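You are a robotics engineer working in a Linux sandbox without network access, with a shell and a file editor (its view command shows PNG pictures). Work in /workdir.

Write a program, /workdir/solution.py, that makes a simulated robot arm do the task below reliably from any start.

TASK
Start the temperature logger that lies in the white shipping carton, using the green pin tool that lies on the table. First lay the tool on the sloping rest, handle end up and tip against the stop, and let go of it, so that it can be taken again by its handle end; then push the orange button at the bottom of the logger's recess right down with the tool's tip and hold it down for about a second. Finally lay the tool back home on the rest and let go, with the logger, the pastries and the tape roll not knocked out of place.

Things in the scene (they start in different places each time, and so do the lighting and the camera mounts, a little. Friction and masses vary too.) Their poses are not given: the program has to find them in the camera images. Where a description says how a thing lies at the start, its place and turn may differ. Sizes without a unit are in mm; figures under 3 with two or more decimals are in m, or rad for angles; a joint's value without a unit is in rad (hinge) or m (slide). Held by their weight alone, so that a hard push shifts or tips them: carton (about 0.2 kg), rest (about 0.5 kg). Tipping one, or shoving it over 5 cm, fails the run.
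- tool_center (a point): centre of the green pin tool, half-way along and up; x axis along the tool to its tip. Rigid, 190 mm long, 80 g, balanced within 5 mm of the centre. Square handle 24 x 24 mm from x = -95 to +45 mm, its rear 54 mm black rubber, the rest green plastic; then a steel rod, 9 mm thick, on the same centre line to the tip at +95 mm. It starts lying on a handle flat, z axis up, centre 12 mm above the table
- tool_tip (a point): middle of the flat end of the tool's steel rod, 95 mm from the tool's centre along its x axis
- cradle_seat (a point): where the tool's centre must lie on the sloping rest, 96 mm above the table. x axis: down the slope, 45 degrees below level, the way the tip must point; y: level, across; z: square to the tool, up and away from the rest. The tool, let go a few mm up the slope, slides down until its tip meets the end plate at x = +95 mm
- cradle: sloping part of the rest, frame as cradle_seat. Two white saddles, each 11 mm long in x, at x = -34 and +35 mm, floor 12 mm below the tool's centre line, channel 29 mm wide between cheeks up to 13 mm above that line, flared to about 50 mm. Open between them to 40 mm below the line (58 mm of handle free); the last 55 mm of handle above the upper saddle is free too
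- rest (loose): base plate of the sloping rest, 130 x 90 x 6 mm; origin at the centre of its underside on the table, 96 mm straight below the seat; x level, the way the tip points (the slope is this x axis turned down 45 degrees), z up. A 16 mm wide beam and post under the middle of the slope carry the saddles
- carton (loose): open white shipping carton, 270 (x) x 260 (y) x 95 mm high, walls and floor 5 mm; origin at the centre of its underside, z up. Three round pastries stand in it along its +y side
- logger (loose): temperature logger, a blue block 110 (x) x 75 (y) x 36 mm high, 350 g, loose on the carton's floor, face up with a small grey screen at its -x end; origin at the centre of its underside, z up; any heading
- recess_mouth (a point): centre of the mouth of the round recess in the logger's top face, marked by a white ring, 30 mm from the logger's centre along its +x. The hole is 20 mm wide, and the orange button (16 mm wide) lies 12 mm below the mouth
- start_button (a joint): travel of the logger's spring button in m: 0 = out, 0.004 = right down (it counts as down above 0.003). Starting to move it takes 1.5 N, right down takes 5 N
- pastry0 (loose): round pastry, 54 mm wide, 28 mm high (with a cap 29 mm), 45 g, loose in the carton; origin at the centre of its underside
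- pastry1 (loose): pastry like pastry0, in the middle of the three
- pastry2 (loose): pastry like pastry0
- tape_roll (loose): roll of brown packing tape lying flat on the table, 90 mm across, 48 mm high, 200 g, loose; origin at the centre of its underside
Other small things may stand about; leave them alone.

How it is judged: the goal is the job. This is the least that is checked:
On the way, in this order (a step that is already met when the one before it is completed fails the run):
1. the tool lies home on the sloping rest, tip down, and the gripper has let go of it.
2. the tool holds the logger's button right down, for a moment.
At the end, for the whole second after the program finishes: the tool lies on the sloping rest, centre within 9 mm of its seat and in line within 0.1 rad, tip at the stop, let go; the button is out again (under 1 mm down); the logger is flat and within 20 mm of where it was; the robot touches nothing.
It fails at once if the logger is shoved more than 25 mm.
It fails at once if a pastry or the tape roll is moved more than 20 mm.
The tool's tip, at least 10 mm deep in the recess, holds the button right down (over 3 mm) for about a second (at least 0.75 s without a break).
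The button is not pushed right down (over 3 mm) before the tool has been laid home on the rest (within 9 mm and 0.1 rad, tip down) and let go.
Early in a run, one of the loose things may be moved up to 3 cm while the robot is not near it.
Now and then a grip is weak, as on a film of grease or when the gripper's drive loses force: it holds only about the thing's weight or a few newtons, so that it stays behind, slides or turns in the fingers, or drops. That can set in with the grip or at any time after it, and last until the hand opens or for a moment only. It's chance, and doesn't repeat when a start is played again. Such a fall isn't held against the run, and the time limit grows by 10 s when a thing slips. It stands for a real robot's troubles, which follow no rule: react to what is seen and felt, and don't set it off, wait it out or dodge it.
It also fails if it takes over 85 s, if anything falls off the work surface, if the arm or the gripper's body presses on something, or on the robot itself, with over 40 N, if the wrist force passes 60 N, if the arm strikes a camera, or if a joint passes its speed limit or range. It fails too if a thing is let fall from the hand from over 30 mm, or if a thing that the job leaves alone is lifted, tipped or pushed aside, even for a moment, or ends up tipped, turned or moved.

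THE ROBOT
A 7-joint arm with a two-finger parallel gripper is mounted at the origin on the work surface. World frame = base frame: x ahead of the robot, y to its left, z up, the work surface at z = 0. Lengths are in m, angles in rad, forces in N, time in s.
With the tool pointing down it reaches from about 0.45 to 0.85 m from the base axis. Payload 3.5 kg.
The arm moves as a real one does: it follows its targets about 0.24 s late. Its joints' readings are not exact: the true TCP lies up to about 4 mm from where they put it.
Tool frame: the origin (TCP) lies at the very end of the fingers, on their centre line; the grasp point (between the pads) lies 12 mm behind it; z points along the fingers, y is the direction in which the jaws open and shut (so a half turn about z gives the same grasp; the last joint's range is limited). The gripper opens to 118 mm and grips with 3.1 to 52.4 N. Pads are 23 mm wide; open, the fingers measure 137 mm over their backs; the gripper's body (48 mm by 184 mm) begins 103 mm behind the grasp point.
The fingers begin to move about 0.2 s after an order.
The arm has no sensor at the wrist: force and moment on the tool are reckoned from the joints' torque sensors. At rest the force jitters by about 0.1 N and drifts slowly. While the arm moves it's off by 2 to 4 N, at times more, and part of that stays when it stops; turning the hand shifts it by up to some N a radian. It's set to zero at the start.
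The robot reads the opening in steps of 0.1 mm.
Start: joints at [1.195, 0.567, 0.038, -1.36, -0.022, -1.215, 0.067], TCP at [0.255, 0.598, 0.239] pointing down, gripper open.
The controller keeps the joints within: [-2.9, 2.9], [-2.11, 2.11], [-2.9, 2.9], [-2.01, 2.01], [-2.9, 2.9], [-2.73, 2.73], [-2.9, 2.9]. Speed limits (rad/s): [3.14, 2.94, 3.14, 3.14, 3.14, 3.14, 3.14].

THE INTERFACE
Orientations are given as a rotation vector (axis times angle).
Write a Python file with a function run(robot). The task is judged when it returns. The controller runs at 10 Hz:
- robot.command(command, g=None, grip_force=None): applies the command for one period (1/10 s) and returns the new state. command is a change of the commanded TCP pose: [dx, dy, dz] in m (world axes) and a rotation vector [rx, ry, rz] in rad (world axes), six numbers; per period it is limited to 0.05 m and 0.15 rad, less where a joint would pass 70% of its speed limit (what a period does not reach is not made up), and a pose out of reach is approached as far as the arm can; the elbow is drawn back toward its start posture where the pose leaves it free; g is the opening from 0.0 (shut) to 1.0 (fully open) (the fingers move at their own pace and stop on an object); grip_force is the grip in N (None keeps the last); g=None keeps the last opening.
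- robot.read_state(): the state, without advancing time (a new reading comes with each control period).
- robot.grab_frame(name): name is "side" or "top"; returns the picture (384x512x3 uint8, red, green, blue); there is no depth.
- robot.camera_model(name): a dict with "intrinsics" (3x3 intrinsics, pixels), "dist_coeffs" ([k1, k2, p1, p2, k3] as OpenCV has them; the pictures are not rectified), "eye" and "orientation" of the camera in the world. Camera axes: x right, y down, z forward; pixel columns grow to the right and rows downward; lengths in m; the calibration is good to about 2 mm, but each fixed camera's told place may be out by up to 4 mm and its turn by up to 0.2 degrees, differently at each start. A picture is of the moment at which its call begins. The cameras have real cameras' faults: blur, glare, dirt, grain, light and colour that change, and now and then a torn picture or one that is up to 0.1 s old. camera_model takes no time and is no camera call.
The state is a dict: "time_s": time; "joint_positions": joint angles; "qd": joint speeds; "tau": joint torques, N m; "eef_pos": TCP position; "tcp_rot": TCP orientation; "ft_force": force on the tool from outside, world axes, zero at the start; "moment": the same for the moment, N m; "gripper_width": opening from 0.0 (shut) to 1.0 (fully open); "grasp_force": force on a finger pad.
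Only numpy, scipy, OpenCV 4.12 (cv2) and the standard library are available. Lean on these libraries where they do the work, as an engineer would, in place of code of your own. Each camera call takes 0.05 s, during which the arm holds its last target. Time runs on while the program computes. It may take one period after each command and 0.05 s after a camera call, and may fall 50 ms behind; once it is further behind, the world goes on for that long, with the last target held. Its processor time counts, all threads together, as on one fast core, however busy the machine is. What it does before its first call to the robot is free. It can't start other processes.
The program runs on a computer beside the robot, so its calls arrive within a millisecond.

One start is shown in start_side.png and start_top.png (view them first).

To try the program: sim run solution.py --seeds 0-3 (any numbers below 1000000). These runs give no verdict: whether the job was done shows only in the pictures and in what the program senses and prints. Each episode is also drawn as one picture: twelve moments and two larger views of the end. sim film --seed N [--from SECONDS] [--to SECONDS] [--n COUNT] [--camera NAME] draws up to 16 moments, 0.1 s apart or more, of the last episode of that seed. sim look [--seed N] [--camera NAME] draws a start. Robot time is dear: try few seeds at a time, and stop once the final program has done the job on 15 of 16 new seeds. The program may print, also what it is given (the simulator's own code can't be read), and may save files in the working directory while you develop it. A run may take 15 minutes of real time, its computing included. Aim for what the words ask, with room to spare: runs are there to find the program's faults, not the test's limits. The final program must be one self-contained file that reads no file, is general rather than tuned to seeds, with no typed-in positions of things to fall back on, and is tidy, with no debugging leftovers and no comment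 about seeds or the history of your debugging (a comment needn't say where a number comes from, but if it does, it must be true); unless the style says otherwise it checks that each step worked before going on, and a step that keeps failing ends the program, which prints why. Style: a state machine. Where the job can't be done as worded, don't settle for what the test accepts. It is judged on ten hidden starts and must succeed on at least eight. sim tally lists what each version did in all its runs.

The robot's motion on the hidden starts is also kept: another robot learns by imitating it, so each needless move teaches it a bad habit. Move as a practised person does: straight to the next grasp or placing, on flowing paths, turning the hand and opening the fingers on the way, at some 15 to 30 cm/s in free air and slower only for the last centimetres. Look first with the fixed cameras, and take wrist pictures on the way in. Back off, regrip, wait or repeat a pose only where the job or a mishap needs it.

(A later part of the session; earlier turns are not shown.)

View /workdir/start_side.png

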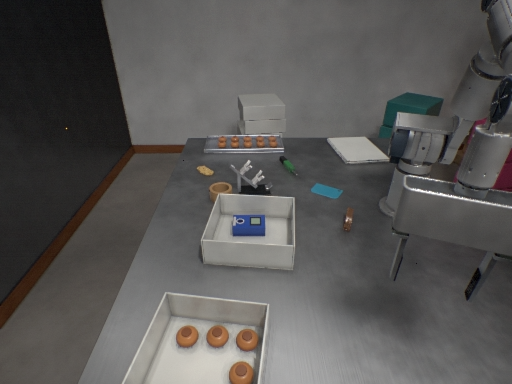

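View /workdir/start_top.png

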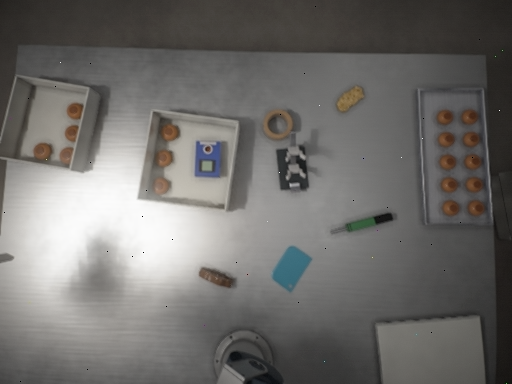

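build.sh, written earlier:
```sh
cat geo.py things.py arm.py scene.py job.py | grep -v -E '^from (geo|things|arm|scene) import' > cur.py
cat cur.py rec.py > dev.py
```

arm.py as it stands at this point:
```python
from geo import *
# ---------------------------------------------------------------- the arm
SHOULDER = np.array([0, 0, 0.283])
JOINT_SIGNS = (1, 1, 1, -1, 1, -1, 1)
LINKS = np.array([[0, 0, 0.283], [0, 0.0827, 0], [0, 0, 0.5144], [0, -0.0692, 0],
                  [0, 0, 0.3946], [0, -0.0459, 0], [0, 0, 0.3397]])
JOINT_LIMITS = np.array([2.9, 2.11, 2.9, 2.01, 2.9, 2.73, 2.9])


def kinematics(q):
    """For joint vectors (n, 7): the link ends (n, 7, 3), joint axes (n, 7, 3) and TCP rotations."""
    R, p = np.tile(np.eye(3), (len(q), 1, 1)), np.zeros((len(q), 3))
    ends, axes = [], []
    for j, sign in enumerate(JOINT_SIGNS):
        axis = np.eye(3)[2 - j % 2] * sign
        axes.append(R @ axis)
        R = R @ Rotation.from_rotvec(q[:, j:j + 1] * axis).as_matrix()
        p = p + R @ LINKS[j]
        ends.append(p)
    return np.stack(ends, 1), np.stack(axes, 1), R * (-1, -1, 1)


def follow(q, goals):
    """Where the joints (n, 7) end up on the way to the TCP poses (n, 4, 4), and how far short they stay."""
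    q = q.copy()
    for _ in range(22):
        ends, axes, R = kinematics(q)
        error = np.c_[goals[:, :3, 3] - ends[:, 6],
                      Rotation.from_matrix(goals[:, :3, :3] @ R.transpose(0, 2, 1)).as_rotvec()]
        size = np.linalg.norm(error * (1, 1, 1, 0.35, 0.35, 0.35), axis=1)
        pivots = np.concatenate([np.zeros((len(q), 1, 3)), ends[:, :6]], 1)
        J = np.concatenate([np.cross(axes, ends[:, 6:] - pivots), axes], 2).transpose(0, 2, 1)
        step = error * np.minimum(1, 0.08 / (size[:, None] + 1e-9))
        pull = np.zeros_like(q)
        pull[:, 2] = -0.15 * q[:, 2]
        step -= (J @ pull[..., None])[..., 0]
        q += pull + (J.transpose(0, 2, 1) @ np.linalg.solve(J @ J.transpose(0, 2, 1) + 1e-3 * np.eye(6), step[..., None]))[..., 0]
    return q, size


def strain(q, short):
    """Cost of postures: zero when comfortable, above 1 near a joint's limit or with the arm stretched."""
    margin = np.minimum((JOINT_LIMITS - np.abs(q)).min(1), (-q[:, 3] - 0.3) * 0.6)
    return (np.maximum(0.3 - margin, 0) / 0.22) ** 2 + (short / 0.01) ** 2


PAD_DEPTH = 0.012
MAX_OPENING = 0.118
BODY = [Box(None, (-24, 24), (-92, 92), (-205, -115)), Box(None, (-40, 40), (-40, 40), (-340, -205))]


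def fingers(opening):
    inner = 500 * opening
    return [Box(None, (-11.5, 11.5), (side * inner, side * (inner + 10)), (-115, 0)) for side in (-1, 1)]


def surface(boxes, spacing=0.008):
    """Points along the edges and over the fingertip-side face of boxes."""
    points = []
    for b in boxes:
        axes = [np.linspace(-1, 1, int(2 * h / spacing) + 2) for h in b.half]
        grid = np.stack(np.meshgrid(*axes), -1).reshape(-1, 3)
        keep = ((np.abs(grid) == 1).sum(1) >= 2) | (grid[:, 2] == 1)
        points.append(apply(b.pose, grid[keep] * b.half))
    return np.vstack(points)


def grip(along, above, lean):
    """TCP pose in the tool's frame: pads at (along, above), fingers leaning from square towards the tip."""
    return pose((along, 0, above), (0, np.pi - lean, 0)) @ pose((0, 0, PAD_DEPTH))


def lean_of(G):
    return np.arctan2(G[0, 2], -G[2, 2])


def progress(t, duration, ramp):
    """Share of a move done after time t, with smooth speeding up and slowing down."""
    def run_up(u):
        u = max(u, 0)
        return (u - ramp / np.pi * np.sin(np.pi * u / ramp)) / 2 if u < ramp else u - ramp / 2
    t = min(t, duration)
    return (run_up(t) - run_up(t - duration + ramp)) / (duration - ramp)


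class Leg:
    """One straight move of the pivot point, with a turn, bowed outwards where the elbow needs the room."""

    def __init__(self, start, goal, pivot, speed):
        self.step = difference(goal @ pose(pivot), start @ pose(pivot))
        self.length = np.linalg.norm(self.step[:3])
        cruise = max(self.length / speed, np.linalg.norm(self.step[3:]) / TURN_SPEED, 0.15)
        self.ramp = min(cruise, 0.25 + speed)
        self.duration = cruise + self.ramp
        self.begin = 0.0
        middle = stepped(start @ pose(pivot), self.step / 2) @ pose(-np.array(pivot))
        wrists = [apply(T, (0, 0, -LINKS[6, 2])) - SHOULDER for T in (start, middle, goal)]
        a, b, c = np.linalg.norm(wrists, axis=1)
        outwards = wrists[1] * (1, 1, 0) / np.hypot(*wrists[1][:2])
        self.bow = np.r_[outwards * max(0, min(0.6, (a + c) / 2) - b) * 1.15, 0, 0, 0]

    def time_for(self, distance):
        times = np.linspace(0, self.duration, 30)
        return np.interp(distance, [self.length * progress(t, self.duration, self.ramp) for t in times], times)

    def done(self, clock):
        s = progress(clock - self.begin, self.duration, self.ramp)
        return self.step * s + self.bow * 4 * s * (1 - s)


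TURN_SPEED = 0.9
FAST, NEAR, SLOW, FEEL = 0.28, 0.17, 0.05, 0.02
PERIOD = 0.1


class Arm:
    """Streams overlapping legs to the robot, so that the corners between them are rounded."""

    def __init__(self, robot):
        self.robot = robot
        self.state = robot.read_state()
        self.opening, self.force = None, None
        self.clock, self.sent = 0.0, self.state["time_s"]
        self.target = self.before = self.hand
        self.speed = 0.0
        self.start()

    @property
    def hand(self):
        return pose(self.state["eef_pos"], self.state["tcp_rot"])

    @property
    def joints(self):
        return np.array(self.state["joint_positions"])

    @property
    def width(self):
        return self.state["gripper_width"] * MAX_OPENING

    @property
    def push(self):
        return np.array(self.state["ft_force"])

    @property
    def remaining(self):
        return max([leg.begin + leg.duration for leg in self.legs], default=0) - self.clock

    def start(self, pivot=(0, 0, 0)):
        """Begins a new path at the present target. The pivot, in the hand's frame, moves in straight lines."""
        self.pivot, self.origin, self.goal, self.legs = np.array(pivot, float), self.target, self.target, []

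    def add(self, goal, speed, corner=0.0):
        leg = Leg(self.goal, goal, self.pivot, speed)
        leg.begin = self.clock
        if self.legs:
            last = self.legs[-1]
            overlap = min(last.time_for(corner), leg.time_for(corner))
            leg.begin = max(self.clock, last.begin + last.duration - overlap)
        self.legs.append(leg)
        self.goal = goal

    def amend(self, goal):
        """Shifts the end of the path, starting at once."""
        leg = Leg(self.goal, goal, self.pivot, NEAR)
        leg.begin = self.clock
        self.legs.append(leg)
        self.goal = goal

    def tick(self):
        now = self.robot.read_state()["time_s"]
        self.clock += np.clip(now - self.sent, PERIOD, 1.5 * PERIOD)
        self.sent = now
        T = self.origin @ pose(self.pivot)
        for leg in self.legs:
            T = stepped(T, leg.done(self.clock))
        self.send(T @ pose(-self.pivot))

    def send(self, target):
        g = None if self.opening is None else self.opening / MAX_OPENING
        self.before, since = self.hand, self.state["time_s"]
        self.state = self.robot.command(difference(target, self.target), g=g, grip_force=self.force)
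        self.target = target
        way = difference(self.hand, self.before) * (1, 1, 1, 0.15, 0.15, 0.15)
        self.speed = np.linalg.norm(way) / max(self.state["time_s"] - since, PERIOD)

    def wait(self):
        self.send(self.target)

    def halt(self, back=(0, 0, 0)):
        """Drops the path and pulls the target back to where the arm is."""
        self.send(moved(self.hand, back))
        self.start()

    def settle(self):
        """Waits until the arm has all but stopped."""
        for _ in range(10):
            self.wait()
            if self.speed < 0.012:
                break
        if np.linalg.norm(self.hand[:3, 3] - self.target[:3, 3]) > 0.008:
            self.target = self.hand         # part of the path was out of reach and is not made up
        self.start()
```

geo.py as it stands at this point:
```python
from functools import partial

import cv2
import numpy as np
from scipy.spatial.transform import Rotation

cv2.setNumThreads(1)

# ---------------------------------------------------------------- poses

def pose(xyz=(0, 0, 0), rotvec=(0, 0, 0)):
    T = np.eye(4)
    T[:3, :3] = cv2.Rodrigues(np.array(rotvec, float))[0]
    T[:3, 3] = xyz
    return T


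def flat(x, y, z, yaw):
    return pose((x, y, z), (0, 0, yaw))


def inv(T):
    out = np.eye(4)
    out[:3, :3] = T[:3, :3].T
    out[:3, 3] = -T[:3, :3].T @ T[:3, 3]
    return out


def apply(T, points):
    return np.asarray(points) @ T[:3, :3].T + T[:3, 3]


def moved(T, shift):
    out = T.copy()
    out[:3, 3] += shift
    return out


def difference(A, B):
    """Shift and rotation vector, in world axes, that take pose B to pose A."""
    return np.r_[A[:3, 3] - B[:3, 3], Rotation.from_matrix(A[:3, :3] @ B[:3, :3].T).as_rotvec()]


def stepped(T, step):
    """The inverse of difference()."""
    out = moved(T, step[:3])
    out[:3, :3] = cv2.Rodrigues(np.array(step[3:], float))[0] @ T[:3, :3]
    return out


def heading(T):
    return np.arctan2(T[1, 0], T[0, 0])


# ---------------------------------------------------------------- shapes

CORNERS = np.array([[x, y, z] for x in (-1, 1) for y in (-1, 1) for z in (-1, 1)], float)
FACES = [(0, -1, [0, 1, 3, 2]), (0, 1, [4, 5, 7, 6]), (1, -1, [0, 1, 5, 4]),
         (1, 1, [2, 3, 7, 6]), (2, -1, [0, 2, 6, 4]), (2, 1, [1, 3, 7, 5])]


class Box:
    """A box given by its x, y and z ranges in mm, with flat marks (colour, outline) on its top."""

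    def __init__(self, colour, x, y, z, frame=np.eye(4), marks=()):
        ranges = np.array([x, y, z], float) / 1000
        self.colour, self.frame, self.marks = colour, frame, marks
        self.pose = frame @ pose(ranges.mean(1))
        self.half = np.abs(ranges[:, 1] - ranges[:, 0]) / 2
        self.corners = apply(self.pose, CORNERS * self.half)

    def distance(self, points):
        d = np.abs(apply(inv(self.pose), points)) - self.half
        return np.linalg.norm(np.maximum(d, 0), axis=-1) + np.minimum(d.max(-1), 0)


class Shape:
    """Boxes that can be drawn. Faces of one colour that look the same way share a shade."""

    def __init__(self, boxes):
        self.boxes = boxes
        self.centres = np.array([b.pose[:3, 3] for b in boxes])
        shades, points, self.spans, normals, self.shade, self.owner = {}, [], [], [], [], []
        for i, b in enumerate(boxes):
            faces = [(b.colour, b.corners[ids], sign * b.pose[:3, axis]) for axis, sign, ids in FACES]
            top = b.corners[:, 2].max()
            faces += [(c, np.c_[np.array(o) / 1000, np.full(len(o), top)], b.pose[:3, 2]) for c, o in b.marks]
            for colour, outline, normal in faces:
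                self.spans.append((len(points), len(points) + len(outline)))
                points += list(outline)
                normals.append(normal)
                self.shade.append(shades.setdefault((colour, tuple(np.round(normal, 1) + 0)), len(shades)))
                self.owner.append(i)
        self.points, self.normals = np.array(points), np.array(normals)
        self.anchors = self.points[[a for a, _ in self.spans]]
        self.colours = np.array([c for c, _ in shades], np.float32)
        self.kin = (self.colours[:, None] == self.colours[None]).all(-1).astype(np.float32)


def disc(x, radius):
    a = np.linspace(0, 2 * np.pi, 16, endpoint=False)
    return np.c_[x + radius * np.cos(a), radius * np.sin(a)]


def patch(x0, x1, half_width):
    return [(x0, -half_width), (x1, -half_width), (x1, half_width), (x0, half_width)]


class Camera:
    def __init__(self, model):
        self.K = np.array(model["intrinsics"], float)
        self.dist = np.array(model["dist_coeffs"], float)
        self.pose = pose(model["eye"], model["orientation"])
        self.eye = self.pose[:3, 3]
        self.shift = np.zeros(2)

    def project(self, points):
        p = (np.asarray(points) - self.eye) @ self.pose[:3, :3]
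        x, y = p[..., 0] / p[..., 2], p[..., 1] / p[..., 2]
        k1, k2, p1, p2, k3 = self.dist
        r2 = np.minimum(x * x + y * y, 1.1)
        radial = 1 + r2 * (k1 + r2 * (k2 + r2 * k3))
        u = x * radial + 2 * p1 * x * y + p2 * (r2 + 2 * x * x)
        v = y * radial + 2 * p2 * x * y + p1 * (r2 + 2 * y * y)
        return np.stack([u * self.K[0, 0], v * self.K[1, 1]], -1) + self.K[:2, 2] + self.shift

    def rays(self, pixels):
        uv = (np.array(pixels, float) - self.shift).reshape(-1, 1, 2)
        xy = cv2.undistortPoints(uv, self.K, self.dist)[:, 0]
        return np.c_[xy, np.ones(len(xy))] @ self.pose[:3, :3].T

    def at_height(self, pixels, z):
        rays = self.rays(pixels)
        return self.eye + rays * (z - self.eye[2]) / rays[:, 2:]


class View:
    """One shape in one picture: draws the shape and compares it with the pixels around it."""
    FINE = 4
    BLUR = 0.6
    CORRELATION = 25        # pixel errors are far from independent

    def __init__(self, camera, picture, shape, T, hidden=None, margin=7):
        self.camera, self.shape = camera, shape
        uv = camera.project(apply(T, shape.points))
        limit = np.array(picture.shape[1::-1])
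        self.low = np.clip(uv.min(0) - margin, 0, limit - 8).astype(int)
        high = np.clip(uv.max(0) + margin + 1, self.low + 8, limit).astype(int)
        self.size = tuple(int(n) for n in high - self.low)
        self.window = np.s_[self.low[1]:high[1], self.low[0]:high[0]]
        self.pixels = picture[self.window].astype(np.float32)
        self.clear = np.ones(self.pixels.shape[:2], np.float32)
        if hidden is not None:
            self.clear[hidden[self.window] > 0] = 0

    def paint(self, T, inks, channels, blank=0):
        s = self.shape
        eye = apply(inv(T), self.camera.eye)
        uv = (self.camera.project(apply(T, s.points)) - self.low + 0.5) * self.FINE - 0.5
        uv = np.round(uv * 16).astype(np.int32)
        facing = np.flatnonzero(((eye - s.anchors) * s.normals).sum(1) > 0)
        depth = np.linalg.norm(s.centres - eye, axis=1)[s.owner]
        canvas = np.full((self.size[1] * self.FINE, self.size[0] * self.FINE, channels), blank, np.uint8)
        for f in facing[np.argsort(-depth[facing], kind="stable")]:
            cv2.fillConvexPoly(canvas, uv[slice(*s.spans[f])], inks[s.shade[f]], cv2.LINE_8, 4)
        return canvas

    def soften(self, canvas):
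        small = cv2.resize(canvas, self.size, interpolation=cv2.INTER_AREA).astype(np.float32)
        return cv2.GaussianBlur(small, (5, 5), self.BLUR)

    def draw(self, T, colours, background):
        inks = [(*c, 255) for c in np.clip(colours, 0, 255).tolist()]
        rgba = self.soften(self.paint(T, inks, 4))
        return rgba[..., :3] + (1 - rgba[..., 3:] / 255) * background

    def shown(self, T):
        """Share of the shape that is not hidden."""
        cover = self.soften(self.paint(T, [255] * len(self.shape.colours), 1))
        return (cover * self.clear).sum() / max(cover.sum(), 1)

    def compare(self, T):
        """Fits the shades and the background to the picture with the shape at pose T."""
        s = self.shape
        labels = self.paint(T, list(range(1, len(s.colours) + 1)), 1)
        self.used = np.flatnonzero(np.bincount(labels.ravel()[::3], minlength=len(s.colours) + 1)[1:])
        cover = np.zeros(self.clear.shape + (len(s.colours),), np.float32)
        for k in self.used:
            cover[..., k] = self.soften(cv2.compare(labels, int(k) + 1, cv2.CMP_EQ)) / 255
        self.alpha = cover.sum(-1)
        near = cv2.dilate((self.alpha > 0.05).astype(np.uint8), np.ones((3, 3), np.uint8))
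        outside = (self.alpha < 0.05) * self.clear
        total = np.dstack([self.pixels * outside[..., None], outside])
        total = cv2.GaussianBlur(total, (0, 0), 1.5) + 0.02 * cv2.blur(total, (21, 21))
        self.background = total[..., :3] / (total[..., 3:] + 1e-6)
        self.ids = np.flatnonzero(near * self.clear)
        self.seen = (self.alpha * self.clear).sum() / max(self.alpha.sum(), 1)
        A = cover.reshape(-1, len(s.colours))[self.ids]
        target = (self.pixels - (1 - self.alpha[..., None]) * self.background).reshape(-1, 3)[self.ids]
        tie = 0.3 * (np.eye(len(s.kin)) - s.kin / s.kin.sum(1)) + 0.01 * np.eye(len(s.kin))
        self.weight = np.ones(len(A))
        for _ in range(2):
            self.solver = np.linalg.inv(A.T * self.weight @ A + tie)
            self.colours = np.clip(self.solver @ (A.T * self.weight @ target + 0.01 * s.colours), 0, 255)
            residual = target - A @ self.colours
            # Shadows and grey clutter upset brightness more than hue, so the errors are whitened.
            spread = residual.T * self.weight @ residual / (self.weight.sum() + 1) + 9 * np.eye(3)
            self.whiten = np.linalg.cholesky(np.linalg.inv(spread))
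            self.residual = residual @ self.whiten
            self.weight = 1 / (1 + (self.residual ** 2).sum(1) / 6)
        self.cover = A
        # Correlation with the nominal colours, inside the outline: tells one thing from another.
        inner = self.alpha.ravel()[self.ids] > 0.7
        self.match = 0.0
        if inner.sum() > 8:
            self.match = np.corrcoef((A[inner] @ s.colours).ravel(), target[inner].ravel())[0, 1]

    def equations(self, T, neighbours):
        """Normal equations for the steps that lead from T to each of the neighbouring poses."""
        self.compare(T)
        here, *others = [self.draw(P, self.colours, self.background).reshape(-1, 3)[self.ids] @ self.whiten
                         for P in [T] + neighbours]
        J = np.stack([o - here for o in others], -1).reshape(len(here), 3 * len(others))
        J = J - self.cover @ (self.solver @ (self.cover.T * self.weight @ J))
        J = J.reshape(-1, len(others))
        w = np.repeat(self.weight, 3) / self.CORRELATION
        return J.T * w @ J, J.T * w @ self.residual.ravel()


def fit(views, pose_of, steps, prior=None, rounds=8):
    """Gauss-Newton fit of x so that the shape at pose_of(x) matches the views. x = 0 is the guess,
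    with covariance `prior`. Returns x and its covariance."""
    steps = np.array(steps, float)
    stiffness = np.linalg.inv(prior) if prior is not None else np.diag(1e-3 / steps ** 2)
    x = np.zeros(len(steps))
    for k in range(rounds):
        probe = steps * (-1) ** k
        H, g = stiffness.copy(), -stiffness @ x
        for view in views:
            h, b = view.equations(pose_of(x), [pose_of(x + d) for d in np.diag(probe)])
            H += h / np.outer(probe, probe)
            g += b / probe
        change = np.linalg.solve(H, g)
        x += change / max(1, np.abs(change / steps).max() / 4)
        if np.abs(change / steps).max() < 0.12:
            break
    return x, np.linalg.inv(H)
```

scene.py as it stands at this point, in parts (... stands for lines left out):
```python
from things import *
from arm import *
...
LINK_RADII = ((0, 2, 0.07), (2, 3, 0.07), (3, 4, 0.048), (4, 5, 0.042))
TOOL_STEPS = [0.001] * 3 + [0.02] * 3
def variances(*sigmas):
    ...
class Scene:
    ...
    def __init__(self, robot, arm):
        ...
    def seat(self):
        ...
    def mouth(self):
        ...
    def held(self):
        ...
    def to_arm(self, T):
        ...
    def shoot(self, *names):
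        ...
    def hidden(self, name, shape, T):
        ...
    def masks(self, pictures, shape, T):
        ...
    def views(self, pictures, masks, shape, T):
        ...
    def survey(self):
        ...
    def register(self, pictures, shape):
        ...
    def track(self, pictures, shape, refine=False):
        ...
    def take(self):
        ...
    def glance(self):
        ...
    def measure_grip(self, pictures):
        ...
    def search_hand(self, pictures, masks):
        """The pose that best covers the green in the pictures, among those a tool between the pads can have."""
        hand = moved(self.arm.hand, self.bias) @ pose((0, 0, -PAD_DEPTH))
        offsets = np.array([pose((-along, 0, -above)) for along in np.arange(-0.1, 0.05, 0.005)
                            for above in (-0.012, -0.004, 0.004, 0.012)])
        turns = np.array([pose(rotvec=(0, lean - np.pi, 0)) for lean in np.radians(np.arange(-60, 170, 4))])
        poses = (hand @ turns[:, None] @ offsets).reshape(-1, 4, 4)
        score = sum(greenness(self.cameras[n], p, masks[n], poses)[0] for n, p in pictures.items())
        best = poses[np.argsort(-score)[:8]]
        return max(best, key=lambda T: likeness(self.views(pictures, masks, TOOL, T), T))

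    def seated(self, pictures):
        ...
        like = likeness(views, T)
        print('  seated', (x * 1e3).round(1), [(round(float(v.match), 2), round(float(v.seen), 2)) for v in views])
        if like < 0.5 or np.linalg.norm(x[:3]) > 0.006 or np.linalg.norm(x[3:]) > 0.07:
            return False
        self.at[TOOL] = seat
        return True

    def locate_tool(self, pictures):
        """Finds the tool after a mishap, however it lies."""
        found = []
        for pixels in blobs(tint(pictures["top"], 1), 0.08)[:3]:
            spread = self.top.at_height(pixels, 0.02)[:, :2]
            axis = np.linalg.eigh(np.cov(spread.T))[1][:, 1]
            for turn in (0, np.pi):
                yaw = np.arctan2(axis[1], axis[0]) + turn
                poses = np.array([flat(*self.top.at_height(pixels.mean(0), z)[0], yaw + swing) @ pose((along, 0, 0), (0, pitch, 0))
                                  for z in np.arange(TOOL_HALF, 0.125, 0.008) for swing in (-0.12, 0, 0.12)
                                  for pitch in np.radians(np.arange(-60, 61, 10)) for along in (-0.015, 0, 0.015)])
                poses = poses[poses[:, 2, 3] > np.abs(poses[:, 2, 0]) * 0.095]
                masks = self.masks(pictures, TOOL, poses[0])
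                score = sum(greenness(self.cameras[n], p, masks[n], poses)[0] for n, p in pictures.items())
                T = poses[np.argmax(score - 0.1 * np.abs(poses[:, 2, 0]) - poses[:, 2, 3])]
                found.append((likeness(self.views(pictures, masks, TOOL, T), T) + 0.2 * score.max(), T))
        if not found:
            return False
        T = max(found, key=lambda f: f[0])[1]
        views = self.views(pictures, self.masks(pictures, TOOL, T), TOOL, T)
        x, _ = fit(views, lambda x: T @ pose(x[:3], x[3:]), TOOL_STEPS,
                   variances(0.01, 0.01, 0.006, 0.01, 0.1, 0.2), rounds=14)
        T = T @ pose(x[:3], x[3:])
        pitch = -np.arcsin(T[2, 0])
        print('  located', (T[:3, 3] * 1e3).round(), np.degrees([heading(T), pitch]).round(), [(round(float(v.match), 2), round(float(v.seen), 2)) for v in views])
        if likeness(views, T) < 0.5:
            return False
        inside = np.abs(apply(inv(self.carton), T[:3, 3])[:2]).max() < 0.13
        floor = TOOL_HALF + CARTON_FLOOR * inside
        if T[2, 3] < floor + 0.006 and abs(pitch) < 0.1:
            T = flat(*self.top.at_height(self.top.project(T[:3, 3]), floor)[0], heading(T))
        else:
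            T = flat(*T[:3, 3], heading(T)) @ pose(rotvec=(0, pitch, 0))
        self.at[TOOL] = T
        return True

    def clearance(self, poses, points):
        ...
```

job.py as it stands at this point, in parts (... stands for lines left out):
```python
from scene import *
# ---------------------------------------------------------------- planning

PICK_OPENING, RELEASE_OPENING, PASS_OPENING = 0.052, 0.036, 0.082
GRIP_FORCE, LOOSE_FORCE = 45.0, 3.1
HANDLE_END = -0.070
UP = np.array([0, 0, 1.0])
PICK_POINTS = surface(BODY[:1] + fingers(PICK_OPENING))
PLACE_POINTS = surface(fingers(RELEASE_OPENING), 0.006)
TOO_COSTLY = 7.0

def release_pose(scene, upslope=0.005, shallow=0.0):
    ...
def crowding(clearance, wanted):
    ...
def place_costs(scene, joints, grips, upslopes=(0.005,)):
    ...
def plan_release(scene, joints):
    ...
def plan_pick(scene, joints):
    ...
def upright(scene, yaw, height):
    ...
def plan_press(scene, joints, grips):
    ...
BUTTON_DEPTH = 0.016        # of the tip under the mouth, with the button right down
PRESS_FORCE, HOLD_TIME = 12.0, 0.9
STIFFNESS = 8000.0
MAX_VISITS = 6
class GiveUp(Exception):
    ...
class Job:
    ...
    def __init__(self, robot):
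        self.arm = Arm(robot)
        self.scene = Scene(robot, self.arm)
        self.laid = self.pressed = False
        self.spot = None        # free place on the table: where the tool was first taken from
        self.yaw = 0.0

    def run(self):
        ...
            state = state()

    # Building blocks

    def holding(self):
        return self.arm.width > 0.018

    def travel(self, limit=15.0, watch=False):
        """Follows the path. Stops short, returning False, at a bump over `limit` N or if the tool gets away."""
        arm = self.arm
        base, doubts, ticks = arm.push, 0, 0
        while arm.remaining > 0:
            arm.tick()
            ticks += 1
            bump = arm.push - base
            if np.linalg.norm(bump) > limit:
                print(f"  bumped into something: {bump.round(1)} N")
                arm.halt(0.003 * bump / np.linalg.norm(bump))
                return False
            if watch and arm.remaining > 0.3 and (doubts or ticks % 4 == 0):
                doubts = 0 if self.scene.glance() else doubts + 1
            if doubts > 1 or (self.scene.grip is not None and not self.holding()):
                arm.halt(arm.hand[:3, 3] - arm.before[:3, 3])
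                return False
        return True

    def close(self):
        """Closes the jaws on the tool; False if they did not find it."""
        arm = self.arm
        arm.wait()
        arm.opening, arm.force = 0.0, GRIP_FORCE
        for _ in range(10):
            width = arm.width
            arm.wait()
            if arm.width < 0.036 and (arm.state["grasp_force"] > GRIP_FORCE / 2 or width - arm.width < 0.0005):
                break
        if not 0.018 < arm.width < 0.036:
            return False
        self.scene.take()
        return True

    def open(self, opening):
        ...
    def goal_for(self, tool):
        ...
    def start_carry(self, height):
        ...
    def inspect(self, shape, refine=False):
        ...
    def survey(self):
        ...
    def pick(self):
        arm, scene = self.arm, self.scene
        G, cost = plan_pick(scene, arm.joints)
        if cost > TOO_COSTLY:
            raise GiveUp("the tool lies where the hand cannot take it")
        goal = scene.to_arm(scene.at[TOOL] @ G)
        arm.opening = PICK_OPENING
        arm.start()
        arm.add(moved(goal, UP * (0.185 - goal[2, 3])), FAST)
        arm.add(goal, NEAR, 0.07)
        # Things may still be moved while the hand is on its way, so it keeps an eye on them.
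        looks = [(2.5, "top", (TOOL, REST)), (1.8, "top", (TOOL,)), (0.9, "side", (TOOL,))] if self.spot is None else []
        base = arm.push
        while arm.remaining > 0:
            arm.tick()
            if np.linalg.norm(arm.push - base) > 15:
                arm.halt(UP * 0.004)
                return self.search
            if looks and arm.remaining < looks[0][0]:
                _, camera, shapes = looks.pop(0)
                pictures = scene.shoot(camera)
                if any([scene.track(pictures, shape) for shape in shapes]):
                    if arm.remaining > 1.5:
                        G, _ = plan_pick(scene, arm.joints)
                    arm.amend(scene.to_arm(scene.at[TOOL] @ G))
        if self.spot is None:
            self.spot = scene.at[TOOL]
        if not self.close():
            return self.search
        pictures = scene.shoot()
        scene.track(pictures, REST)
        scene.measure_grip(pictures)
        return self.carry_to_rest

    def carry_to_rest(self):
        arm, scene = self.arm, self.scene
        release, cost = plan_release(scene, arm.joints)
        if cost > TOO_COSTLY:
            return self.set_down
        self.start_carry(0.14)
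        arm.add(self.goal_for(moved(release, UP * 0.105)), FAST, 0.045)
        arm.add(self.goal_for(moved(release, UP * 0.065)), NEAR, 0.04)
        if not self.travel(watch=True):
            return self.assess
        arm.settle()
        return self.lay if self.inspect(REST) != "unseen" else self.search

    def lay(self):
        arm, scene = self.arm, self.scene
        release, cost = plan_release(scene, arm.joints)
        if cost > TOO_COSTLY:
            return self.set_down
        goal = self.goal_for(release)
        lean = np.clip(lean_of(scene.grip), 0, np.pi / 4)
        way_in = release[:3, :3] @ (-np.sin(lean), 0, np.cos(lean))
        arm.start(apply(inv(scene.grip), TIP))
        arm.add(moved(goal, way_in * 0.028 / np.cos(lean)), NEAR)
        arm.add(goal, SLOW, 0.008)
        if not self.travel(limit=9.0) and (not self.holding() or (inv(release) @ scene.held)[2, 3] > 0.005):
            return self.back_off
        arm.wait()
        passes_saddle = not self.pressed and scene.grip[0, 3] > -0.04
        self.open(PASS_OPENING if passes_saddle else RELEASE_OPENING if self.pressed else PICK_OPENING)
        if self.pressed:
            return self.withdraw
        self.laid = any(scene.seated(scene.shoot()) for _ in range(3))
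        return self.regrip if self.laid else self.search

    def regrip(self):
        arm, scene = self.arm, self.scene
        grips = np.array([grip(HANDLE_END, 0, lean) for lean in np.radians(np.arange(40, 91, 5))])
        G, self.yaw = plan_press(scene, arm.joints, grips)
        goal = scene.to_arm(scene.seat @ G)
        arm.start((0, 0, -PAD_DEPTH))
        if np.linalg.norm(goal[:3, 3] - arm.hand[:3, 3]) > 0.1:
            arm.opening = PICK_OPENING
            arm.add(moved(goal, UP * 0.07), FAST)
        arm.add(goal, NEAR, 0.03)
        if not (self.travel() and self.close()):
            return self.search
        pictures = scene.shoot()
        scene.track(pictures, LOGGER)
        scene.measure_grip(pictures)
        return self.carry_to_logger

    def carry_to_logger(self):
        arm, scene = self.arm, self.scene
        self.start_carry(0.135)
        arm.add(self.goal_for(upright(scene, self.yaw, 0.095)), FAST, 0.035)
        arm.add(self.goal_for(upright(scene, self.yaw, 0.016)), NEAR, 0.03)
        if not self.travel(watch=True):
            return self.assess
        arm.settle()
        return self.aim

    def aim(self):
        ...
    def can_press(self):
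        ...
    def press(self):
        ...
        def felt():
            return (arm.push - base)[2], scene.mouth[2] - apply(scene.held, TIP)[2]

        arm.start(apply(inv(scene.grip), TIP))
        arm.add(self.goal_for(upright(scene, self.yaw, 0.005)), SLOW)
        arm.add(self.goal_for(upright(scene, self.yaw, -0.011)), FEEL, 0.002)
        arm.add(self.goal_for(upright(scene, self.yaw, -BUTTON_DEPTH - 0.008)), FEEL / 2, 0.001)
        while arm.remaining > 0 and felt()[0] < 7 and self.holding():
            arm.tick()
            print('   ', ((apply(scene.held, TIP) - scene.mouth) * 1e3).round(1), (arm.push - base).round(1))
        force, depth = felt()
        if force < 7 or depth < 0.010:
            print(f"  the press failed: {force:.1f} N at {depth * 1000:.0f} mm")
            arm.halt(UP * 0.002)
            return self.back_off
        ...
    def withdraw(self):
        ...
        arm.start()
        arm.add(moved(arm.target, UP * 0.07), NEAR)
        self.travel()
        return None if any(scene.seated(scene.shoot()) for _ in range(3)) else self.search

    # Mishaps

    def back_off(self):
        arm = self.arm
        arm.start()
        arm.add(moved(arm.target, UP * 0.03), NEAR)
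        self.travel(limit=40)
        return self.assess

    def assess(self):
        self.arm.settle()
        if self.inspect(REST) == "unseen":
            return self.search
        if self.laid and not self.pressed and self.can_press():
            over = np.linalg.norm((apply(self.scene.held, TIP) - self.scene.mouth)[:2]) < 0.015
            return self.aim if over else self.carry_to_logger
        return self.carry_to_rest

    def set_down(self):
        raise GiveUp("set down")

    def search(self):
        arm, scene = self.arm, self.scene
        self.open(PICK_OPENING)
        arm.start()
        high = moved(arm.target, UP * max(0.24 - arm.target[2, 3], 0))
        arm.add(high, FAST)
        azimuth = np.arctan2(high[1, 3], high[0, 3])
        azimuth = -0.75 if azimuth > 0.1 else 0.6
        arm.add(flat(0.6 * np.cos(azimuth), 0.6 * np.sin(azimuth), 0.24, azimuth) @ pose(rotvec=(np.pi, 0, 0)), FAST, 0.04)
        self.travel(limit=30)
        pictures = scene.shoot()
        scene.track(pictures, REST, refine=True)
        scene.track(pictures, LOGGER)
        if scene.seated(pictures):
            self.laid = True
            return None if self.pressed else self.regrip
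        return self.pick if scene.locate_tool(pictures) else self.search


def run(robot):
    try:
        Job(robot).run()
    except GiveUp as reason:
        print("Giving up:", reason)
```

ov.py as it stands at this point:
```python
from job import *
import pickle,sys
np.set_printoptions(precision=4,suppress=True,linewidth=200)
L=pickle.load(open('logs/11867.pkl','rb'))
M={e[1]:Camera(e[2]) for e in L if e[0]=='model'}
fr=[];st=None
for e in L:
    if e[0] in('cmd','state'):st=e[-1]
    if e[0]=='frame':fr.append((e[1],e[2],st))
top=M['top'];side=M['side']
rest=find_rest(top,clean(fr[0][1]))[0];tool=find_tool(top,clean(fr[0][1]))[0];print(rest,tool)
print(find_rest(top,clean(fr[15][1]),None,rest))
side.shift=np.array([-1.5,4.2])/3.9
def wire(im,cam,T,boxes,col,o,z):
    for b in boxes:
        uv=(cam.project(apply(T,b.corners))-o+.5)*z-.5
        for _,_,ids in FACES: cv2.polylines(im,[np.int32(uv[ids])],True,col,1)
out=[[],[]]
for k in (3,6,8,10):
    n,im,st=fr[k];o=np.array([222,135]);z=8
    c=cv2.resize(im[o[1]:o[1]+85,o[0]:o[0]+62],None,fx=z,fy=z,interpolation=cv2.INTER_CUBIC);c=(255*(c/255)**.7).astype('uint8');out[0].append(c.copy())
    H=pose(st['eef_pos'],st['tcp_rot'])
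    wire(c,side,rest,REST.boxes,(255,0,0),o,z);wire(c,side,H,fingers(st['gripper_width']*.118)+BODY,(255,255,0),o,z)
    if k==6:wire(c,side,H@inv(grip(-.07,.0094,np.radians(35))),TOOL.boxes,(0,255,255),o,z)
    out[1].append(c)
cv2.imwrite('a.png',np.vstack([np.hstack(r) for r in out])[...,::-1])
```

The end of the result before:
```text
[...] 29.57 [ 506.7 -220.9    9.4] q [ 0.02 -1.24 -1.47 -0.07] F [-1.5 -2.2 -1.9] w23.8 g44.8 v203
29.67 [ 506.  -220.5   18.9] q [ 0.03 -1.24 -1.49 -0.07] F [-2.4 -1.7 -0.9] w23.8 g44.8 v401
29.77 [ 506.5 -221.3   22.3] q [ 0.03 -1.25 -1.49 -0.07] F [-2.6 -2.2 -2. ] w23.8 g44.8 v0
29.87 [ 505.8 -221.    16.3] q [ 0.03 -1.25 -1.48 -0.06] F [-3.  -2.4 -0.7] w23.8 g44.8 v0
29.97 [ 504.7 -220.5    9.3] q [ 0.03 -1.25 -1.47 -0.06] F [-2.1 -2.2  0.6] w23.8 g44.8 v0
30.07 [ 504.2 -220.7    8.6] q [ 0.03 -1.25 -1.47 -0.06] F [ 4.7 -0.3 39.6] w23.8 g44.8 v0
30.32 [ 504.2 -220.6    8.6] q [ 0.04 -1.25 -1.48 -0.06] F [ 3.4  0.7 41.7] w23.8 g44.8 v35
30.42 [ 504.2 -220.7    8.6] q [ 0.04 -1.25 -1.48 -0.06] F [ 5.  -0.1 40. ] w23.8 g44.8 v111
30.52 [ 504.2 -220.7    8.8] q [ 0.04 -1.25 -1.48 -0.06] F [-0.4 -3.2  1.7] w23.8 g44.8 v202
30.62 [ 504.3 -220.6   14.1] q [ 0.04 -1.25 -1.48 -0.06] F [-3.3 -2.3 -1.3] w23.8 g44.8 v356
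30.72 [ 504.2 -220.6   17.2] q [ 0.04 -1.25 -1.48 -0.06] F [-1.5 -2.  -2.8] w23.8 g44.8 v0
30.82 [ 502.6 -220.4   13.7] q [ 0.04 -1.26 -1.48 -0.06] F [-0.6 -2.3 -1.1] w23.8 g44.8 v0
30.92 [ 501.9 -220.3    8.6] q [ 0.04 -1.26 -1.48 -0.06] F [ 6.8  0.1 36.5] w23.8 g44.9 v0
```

```bash
cd /workdir; python3 - <<'E'
import re
def sub(f,a,b,n=1):
    s=open(f).read(); assert a in s,(f,a); open(f,'w').write(s.replace(a,b))
def cut(f,a,b,new):
    s=open(f).read(); i=s.index(a); j=s.index(b,i); open(f,'w').write(s[:i]+new+s[j:])
cut('arm.py','def kinematics','def follow','''def kinematics(q):
    """For joint vectors (n, 7): the link ends (n, 7, 3), joint axes (n, 7, 3) and TCP rotations."""
    x, y, z = np.tile(np.eye(3)[:, None], (1, len(q), 1))
    p, ends, axes = 0, [], []
    for j, sign in enumerate(JOINT_SIGNS):
        c, s = np.cos(q[:, j:j + 1]), sign * np.sin(q[:, j:j + 1])
        if j % 2:
            z, x = c * z + s * x, c * x - s * z
        else:
            x, y = c * x + s * y, c * y - s * x
        p = p + LINKS[j] * (y if j % 2 else z)
        ends.append(p)
        axes.append(sign * (y if j % 2 else z))
    return np.stack(ends, 1), np.stack(axes, 1), np.stack([-x, -y, z], -1)


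''')
cut('arm.py','LINKS = ','JOINT_LIMITS','LINKS = (0.283, 0.0827, 0.5144, -0.0692, 0.3946, -0.0459, 0.3397)     # each along its joint\'s axis\n')
sub('arm.py','LINKS[6, 2]','LINKS[6]')
sub('arm.py','''        error = np.c_[goals[:, :3, 3] - ends[:, 6],
                      Rotation.from_matrix(goals[:, :3, :3] @ R.transpose(0, 2, 1)).as_rotvec()]
''','''        M = goals[:, :3, :3] @ R.transpose(0, 2, 1)
        axis = (M - M.transpose(0, 2, 1))[:, [2, 0, 1], [1, 2, 0]]
        sine = np.linalg.norm(axis, axis=1, keepdims=True) + 1e-9
        angle = np.arctan2(sine, np.trace(M, axis1=1, axis2=2)[:, None] - 1)
        error = np.c_[goals[:, :3, 3] - ends[:, 6], axis * angle / sine]
''')
sub('arm.py',"for _ in range(22):","for _ in range(16):");sub('arm.py',"0.08 / (size","0.13 / (size");sub('arm.py',"-0.15 * q","-0.2 * q")
cut('arm.py','    def send(self','    def settle','''    def send(self, target):
        step = difference(target, self.target)
        step /= max(1, np.linalg.norm(step[:3]) / 0.045, np.linalg.norm(step[3:]) / 0.145)
        self.target = stepped(self.target, step)
        self.before, since = self.hand, self.state["time_s"]
        g = None if self.opening is None else self.opening / MAX_OPENING
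        self.state = self.robot.command(step, g=g, grip_force=self.force)
        way = difference(self.hand, self.before) * (1, 1, 1, 0.15, 0.15, 0.15)
        self.speed = np.linalg.norm(way) / max(self.state["time_s"] - since, PERIOD)
        self.course = step[:3] / (np.linalg.norm(step[:3]) + 1e-9)

    def bump(self):
        """The force, if any, that does not help the hand on its course. Follows the sensor's drift in free air."""
        force = self.push - self.drift
        if np.linalg.norm(force) < 5:
            self.drift = self.drift + 0.2 * force
        return force - max(force @ self.course, 0) * self.course

    def wait(self):
        self.send(self.target)

    def recoil(self, back):
        """Drops the path and pulls the target back to just behind where the arm is."""
        spot = moved(self.hand, back)
        for _ in range(2):
            self.send(spot)
        self.start()

''')
sub('arm.py',"        self.speed = 0.0\n","        self.speed, self.course, self.drift = 0.0, np.zeros(3), np.zeros(3)\n")
sub('arm.py',"> 0.008:\n","> 0.005:\n")
sub('arm.py','''        if np.linalg.norm(self.hand[:3, 3] - self.target[:3, 3]) > 0.005:
            self.target = self.hand         # part of the path was out of reach and is not made up
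''','''        if np.linalg.norm(self.hand[:3, 3] - self.target[:3, 3]) > 0.005:
            for _ in range(3):
                self.wait()
            self.target = self.hand         # part of the path was out of reach and is not made up
''')
# vectorised searches
sub('geo.py','def heading(T)','''def spread_of(axis, values):
    """Poses (n, 4, 4) that shift along axis 0, 1 or 2, or turn about axis 3, 4 or 5, by each of the values."""
    return np.array([pose(*(np.eye(6)[axis] * v).reshape(2, 3)) for v in values])


def combine(*spreads):
    """Every product of one pose from each of the stacks."""
    return reduce(lambda a, b: (a[:, None] @ b).reshape(-1, 4, 4), spreads)


def heading(T)''')
sub('geo.py','import partial','import partial, reduce')
cut('scene.py','        offsets = np.array([pose((-along','        score = sum','''        poses = hand @ combine(spread_of(4, np.radians(np.arange(-240, -10, 4))), spread_of(0, np.arange(-0.05, 0.1, 0.005)),
                               spread_of(2, (-0.012, -0.004, 0.004, 0.012)))
''')
cut('scene.py','                poses = np.array([flat(*self.top.at_h','                poses = poses[poses','''                centres = [flat(*self.top.at_height(pixels.mean(0), z)[0], yaw) for z in np.arange(TOOL_HALF, 0.125, 0.008)]
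                poses = combine(np.array(centres), spread_of(5, (-0.12, 0, 0.12)),
                                spread_of(4, np.radians(np.arange(-60, 61, 10))), spread_of(0, (-0.015, 0, 0.015)))
''')
sub('scene.py',"            spread = self.top.at_height(pixels, 0.02)[:, :2]\n","            spread = self.top.at_height(pixels, 0.02)[:, :2]\n            if not 0.25 < np.linalg.norm(spread.mean(0)) < 0.9 or spread[:, 0].mean() < 0.1:\n                continue\n")
sub('scene.py','    def locate_tool(','''    def stayed(self, pictures):
        """Does the tool still lie about where it was last taken from?"""
        self.track(pictures, TOOL)
        T = self.at[TOOL]
        return likeness(self.views(pictures, self.masks(pictures, TOOL, T), TOOL, T), T) > 0.62

    def locate_tool(''')
sub('job.py','GRIP_FORCE, LOOSE_FORCE = 45.0','GRIP_FORCE, LOOSE_FORCE = 38.0')
cut('job.py','    def travel(','    def close','''    def travel(self, limit=15.0, watch=None):
        """Follows the path, calling `watch` on the way. Stops short, returning False, at a bump over
        `limit` N, if the tool drops, or if `watch` returns False."""
        arm = self.arm
        while arm.remaining > 0:
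            arm.tick()
            bump = arm.bump()
            if np.linalg.norm(bump) > limit:
                print(f"  bumped into something: {bump.round(1)} N")
                arm.recoil(0.003 * bump / np.linalg.norm(bump))
                return False
            if (self.scene.grip is not None and not self.holding()) or (watch and not watch()):
                arm.start()
                return False
        return True

    def carry(self):
        """Follows the path with an eye on the tool."""
        arm, due, doubts = self.arm, self.arm.clock + 0.4, 0

        def watch():
            nonlocal due, doubts
            if self.grip_failed_early():
                return False
            if arm.clock >= due and arm.remaining > 0.3:
                doubts = 0 if self.scene.glance() else doubts + 1
                due = arm.clock + (0 if doubts else 0.45)
            return doubts < 2

        return self.travel(watch=watch)

    def grip_failed_early(self):
        """The pads have lost their force while the tool can still be put straight back."""
        return (self.arm.state["grasp_force"] < GRIP_FORCE / 3
                and np.linalg.norm(self.arm.hand[:3, 3] - self.taken_at[:3, 3]) < 0.025)

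    def approach(self, goal, pivot=(0, 0, 0)):
        """Plans the empty hand's way down to the goal, over everything that stands on the table."""
        arm = self.arm
        arm.opening = PICK_OPENING
        arm.start(pivot)
        here = arm.target
        if np.linalg.norm(difference(goal, here) * (1, 1, 0, 0.1, 0.1, 0.1)) < 0.04:
            arm.add(moved(goal, UP * max(here[2, 3] - goal[2, 3], 0) / 2), NEAR)
            arm.add(goal, NEAR, 0.02)
            return
        if here[2, 3] < 0.17:
            arm.add(moved(here, UP * (0.185 - here[2, 3])), FAST)
        arm.add(moved(goal, UP * max(0.185 - goal[2, 3], 0.07)), FAST, 0.04)
        arm.add(goal, NEAR, 0.07)

''')
sub('job.py','        self.scene.take()\n','        self.scene.take()\n        self.taken_at = arm.target\n')
sub('job.py','        self.yaw = 0.0\n','        self.taken_at = None    # hand pose at the last closing of the jaws\n        self.yaw = 0.0\n')
cut('job.py','        goal = scene.to_arm(scene.at[TOOL] @ G)\n','        pictures = scene.shoot()\n        scene.track(pictures, REST)','''        self.approach(scene.to_arm(scene.at[TOOL] @ G))
        looks = [(2.5, "top", (TOOL, REST)), (1.8, "top", (TOOL,)), (0.9, "side", (TOOL,))] if self.spot is None else []

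        def watch():
            """Things may still be moved while the hand is on its way."""
            nonlocal G
            if looks and arm.remaining < looks[0][0]:
                _, camera, shapes = looks.pop(0)
                pictures = scene.shoot(camera)
                if any([scene.track(pictures, shape) for shape in shapes]):
                    if scene.clearance((scene.at[TOOL] @ G)[None], PICK_POINTS)[0] < 0.012:
                        G, _ = plan_pick(scene, arm.joints)
                    arm.amend(scene.to_arm(scene.at[TOOL] @ G))
            return True

        arrived = self.travel(watch=watch)
        if self.spot is None:
            self.spot = scene.at[TOOL]
        if not (arrived and self.close()):
            return self.back_off
''')
sub('job.py','self.travel(watch=True)','self.carry()')
cut('job.py','        arm.start((0, 0, -PAD_DEPTH))\n','        pictures = scene.shoot()\n        scene.track(pictures, LOGGER)','''        if self.astride:
            arm.start((0, 0, -PAD_DEPTH))
            arm.add(goal, NEAR)
        else:
            self.approach(goal, (0, 0, -PAD_DEPTH))
        self.astride = False
        if not (self.travel() and self.close()):
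            return self.back_off
''')
sub('job.py','        return self.regrip if self.laid else self.search','        self.astride = self.laid\n        return self.regrip if self.laid else self.search')
sub('job.py','        self.spot = None ','        self.astride = False    # the open fingers stand either side of the tool on the rest\n        self.spot = None ')
sub('job.py',"            arm.halt(UP * 0.002)\n","            arm.recoil(UP * 0.002)\n")
cut('job.py','    def back_off','def run(robot)','''    def back_off(self):
        arm = self.arm
        if self.scene.grip is None:
            self.open(PICK_OPENING)
        arm.start()
        arm.add(moved(arm.target, UP * 0.035), NEAR)
        self.travel(limit=40)
        return self.assess

    def assess(self):
        arm, scene = self.arm, self.scene
        if scene.grip is not None and self.holding() and self.grip_failed_early():
            print("  the grip is weak: putting the tool back")
            arm.add(self.taken_at, NEAR)
            self.travel()
            return self.search
        arm.settle()
        if scene.grip is None or self.inspect(REST) == "unseen":
            return self.search
        if self.laid and not self.pressed and self.can_press():
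            over = np.linalg.norm((apply(scene.held, TIP) - scene.mouth)[:2]) < 0.015
            return self.aim if over else self.carry_to_logger
        return self.carry_to_rest

    def set_down(self):
        raise GiveUp("set down")

    def search(self):
        """Looks for the tool from where the hand is."""
        self.open(PICK_OPENING)
        return self.find_tool(self.scene.shoot(), clear_view=False) or self.stand_aside

    def stand_aside(self):
        """Swings the arm out of the cameras' way and looks again."""
        arm, scene = self.arm, self.scene
        arm.start()
        high = moved(arm.target, UP * max(0.22 - arm.target[2, 3], 0))
        arm.add(high, FAST)
        azimuth = -0.7 if np.arctan2(high[1, 3], high[0, 3]) > 0.1 else 0.5
        arm.add(flat(0.6 * np.cos(azimuth), 0.6 * np.sin(azimuth), 0.22, azimuth) @ pose(rotvec=(np.pi, 0, 0)), FAST, 0.04)
        self.travel(limit=30)
        pictures = scene.shoot()
        scene.track(pictures, REST, refine=True)
        scene.track(pictures, LOGGER)
        return self.find_tool(pictures, clear_view=True) or self.stand_aside

    def find_tool(self, pictures, clear_view):
        scene = self.scene
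        if scene.seated(pictures):
            self.laid = True
            return self.withdraw if self.pressed else self.regrip
        if (scene.at[TOOL][2, 3] < 0.02 and scene.stayed(pictures)) or (clear_view and scene.locate_tool(pictures)):
            return self.pick
        return None


''')
E
sh build.sh; cat > prof.py <<'E'
from job import *
import pickle,cProfile,pstats,time
L=pickle.load(open('logs/11867.pkl','rb'))
class R:
    def __init__(s): s.f=[e for e in L if e[0]=='frame']
    def read_state(s): return L[0][1]
    def camera_model(s,n): return [e[2] for e in L if e[0]=='model' and e[1]==n][0]
    def grab_frame(s,n): return [e[2] for e in s.f if e[1]==n][0]
j=Job(R());s=j.scene
def T(n,f):
    t=time.time();r=f();print(n,round(time.time()-t,3));return r
T('survey',s.survey);G,_=T('pick',lambda:plan_pick(s,j.arm.joints));p=s.shoot()
T('track',lambda:[s.track(p,x) for x in (TOOL,REST)])
T('loc',lambda:s.locate_tool(p))
T('press',lambda:plan_press(s,j.arm.joints,np.array([grip(HANDLE_END, 0, lean) for lean in np.radians(np.arange(40, 91, 5))])))
s.grip=G;T('rel',lambda:plan_release(s,j.arm.joints))
cProfile.run('s.survey();plan_pick(s,j.arm.joints)','p.out');pstats.Stats('p.out').sort_stats('cumtime').print_stats(16)
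E
OPENBLAS_NUM_THREADS=1 python3 prof.py | cut -c1-130
```

```text
  shifts [array([-0.42,  1.01]), array([-0.36,  1.07]), array([-0.49,  1.16])]
survey 1.453
  pick [15.  0. -0.] 35.0 0.0 0.41
pick 0.1
track 0.122
  located [ 522. -225.   15.] [169.  -3.] [(0.72, 0.73), (0.8, 1.0)]
loc 0.544
  press 75.0 -60.0 0.37
press 0.029
rel 0.018
  shifts [array([-0.42,  1.01]), array([-0.36,  1.07]), array([-0.49,  1.16]), array([-0.41,  1.04]), array([-0.33,  1.08]), array
  pick [15.  0. -0.] 35.0 0.0 0.41
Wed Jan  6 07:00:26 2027    p.out

         89715 function calls (89682 primitive calls) in 1.547 seconds

   Ordered by: cumulative time
   List reduced from 296 to 16 due to restriction <16>

   ncalls  tottime  percall  cumtime  percall filename:lineno(function)
        1    0.000    0.000    1.547    1.547 {built-in method builtins.exec}
        1    0.000    0.000    1.547    1.547 <string>:1(<module>)
        1    0.000    0.000    1.438    1.438 /workdir/scene.py:77(survey)
        1    0.001    0.001    0.747    0.747 /workdir/things.py:135(find_rest)
        3    0.000    0.000    0.563    0.188 /workdir/things.py:85(best_flat)
        6    0.003    0.001    0.506    0.084 /workdir/geo.py:240(fit)
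       32    0.021    0.001    0.488    0.015 /workdir/geo.py:228(equations)
       41    0.088    0.002    0.460    0.011 /workdir/geo.py:192(compare)
      214    0.452    0.002    0.452    0.002 {matchTemplate}
        2    0.001    0.001    0.451    0.226 /workdir/things.py:138(best)
      178    0.008    0.000    0.450    0.003 /workdir/things.py:118(slide)
        1    0.007    0.007    0.280    0.280 /workdir/things.py:148(find_carton)
      379    0.248    0.001    0.248    0.001 {compare}
      345    0.048    0.000    0.187    0.001 /workdir/geo.py:166(paint)
        1    0.000    0.000    0.161    0.161 /workdir/things.py:114(find_logger)
        1    0.000    0.000    0.145    0.145 /workdir/things.py:110(find_tool)
```

```bash
cd /workdir; sed -i 's/cv2.compare(labels, int(k) + 1, cv2.CMP_EQ)/(labels == k + 1) * np.uint8(255)/; s/for k in self.used:/for k in self.used.tolist():/' geo.py; sh build.sh; OPENBLAS_NUM_THREADS=1 python3 prof.py | head -5; sim run dev.py --seeds 2-3
```

```text
  shifts [array([-0.42,  1.01]), array([-0.36,  1.07]), array([-0.49,  1.16])]
survey 0.786
  pick [15.  0. -0.] 35.0 0.0 0.41
pick 0.059
track 0.061
seed 2: ran (25.62 s, 0.68 s of it while the program computed)
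  peaks (forces smoothed over 0.04 s; joint_speed as a share of its limit): {'wrist_N': 21.22, 'joint_speed': 0.49}
  printed:
    id 11867
      0.0 s  survey
      shifts [array([-0.37,  0.98]), array([-0.44,  1.05]), array([-0.56,  1.11])]
      0.2 s  pick
      pick [15.  0. -0.] 35.0 0.0 0.41
      track R ['top'] -0.04 0.88 [10.1 27.1] -0.004 True
      held firm [ 0.3  1.3 -0.2 -0.1 -0.  -0.3  0.1  6.3 -0.8] [1.8 1.5 3.1] [(0.68, 0.54)] 0.9
      5.9 s  carry_to_rest
      glance [0.3 0.3 0.5] [0.3 0.3 0.6]
      glance [0.3 0.4 0.5] [0.3 0.4 0.6]
      glance [0.4 0.4 0.3] [0.4 0.4 0.4]
      held firm [-0.7 -0.3  0.  -0.5  0.  -0.4 -0.1 -1.6  0.6] [1.2 1.4 1.3] [(0.66, 0.72)] 0.3
      8.7 s  lay
      seated [ 0.2 -0.   0.6 -0.3  4.6 -1.5] [(0.75, 0.42)]
     10.6 s  regrip
      press 75.0 -60.0 0.37
     12.5 s  carry_to_logger
      glance [0.3 0.2 0.2] [0.3 0.2 0.2]
      glance [1.  1.  0.9] [1. 1. 1.]
      glance [1.  1.  0.9] [1. 1. 1.]
      glance [1.  1.  0.8] [1.  1.  0.9]
      glance [1.  0.9 0.8] [1.  1.  0.9]
     15.7 s  aim
      held firm [ 1.7  0.4  0.1  2.  -0.1  0.   0.  -1.3 -0. ] [0.5 1.2 0.9] [(0.91, 0.65)] 3.2
      track R ['side', 'top'] 0.86 0.88 [0.8 0.1] 0.003 False
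     15.8 s  press
        [ 1.5  2.2 15.2] [ 0.8 -1.3  2.1]
        [ 1.4  2.3 14.3] [ 0.8 -1.2  1.7]
        [ 1.1  1.5 11.6] [ 2.3 -2.9  0.9]
        [0.5 0.7 8.6] [ 1.6 -1.3 -0.1]
        [0.3 0.3 6.4] [ 2.2 -1.  -0.4]
        [0.4 0.1 4.6] [ 2.4 -2.2  0.3]
        [0.4 0.1 2.8] [ 0.6 -1.   0.3]
        [0.4 0.1 0.8] [ 1.4 -2.5  0. ]
        [ 0.4  0.  -1.2] [ 0.4 -2.8  0.4]
        [ 0.4  0.  -3.2] [ 0.3 -2.9  1.8]
        [ 0.4  0.  -5.2] [ 1.7 -2.  -1.2]
        [ 0.3  0.  -7.1] [ 1.  -1.8 -0.2]
        [ 0.3  0.  -8.7] [ 0.7 -1.6 -0.2]
        [ 0.3  0.  -9.9] [ 0.7 -1.5  0.3]
        [  0.5  -0.  -10.7] [ 0.9 -1.8  1.5]
        [  0.5  -0.  -11.6] [ 1.3 -1.7  2.1]
        [  0.6  -0.  -12.5] [ 1.7 -2.5  3.3]
        [  0.6  -0.  -13.5] [ 0.8 -2.2  4.5]
        [  0.8  -0.1 -14.4] [ 0.  -1.7 10.6]
      h [  1.4  -0.4 -14.6] [-0.9 -1.9 14.6]
      h [  1.5  -0.5 -14.6] [-0.8 -2.2 15.3]
      h [  1.6  -0.5 -14.6] [-1.  -2.  16.3]
      h [  1.7  -0.5 -14.7] [-0.9 -1.9 17.5]
      h [  1.8  -0.5 -14.7] [-1.1 -1.5 18.3]
      h [  1.8  -0.5 -14.7] [-1.5 -1.5 18.9]
      h [  1.9  -0.5 -14.7] [-1.7 -1.5 19.3]
      h [  2.   -0.5 -14.8] [-1.9 -1.5 19.9]
      h [  2.1  -0.5 -14.8] [-1.8 -1.8 20.5]
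     18.8 s  carry_to_rest
      glance [0.7 0.9 1. ] [1. 1. 1.]
      glance [0.8 1.  1. ] [1. 1. 1.]
      glance [0.9 1.  1. ] [1. 1. 1.]
      glance [0.9 1.  1. ] [1. 1. 1.]
      held firm [ 0.  -0.8  1.  -0.5 -0.   0.8 -0.5  0.4 -0.4] [0.7 1.2 1. ] [(0.88, 0.63)] 3.3
     21.7 s  lay
     23.4 s  withdraw
      seated [  1.1   0.2   1.6  -0.2 -11.8  -5. ] [(0.82, 0.5)]
seed 3: ran (10.0 s, 0.6 s of it while the program computed)
  peaks (forces smoothed over 0.04 s; joint_speed as a share of its limit): {'wrist_N': 22.24, 'joint_speed': 0.42}
  printed:
    id 44492
      0.0 s  survey
      shifts [array([ 0.36, -0.05]), array([ 0.4 , -0.14]), array([ 0.35, -0.15])]
      0.2 s  pick
      pick [15.  0. -0.] 35.0 0.06 1.2
      held firm [ 0.5 -1.1  0.1  1.4  0.   0.1 -0.   1.3 -0.1] [2.4 2.3 3.1] [(0.56, 0.41)] 0.5
      6.0 s  carry_to_rest
      glance [-0.1 -0.1 -0.1] [0. 0. 0.]
      glance [0.1 0.3 0.3] [0.3 0.6 0.7]
      glance [0.1 0.2 0.2] [0.3 0.4 0.4]
      held firm [-1.   0.8 -4.5  0.6  0.   4.1 -0.3 -0.6 -0. ] [1.2 0.9 1.7] [(0.46, 0.75), (-0.04, 0.27)] 3.5
      held slipped [ -0.3  -0.2   0.6  -3.8   0.   -1.7  -0.1 -82.1   0.1] [1.7 2.4 2.7] [(0.56, 0.38)] 0.9
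      8.4 s  lay
      8.4 s  set_down
    Giving up: set down
seed 2 drawn, picture: /workdir/pics/film_26_2.png
seed 3 drawn, picture: /workdir/pics/film_26_3.png
2 run
```

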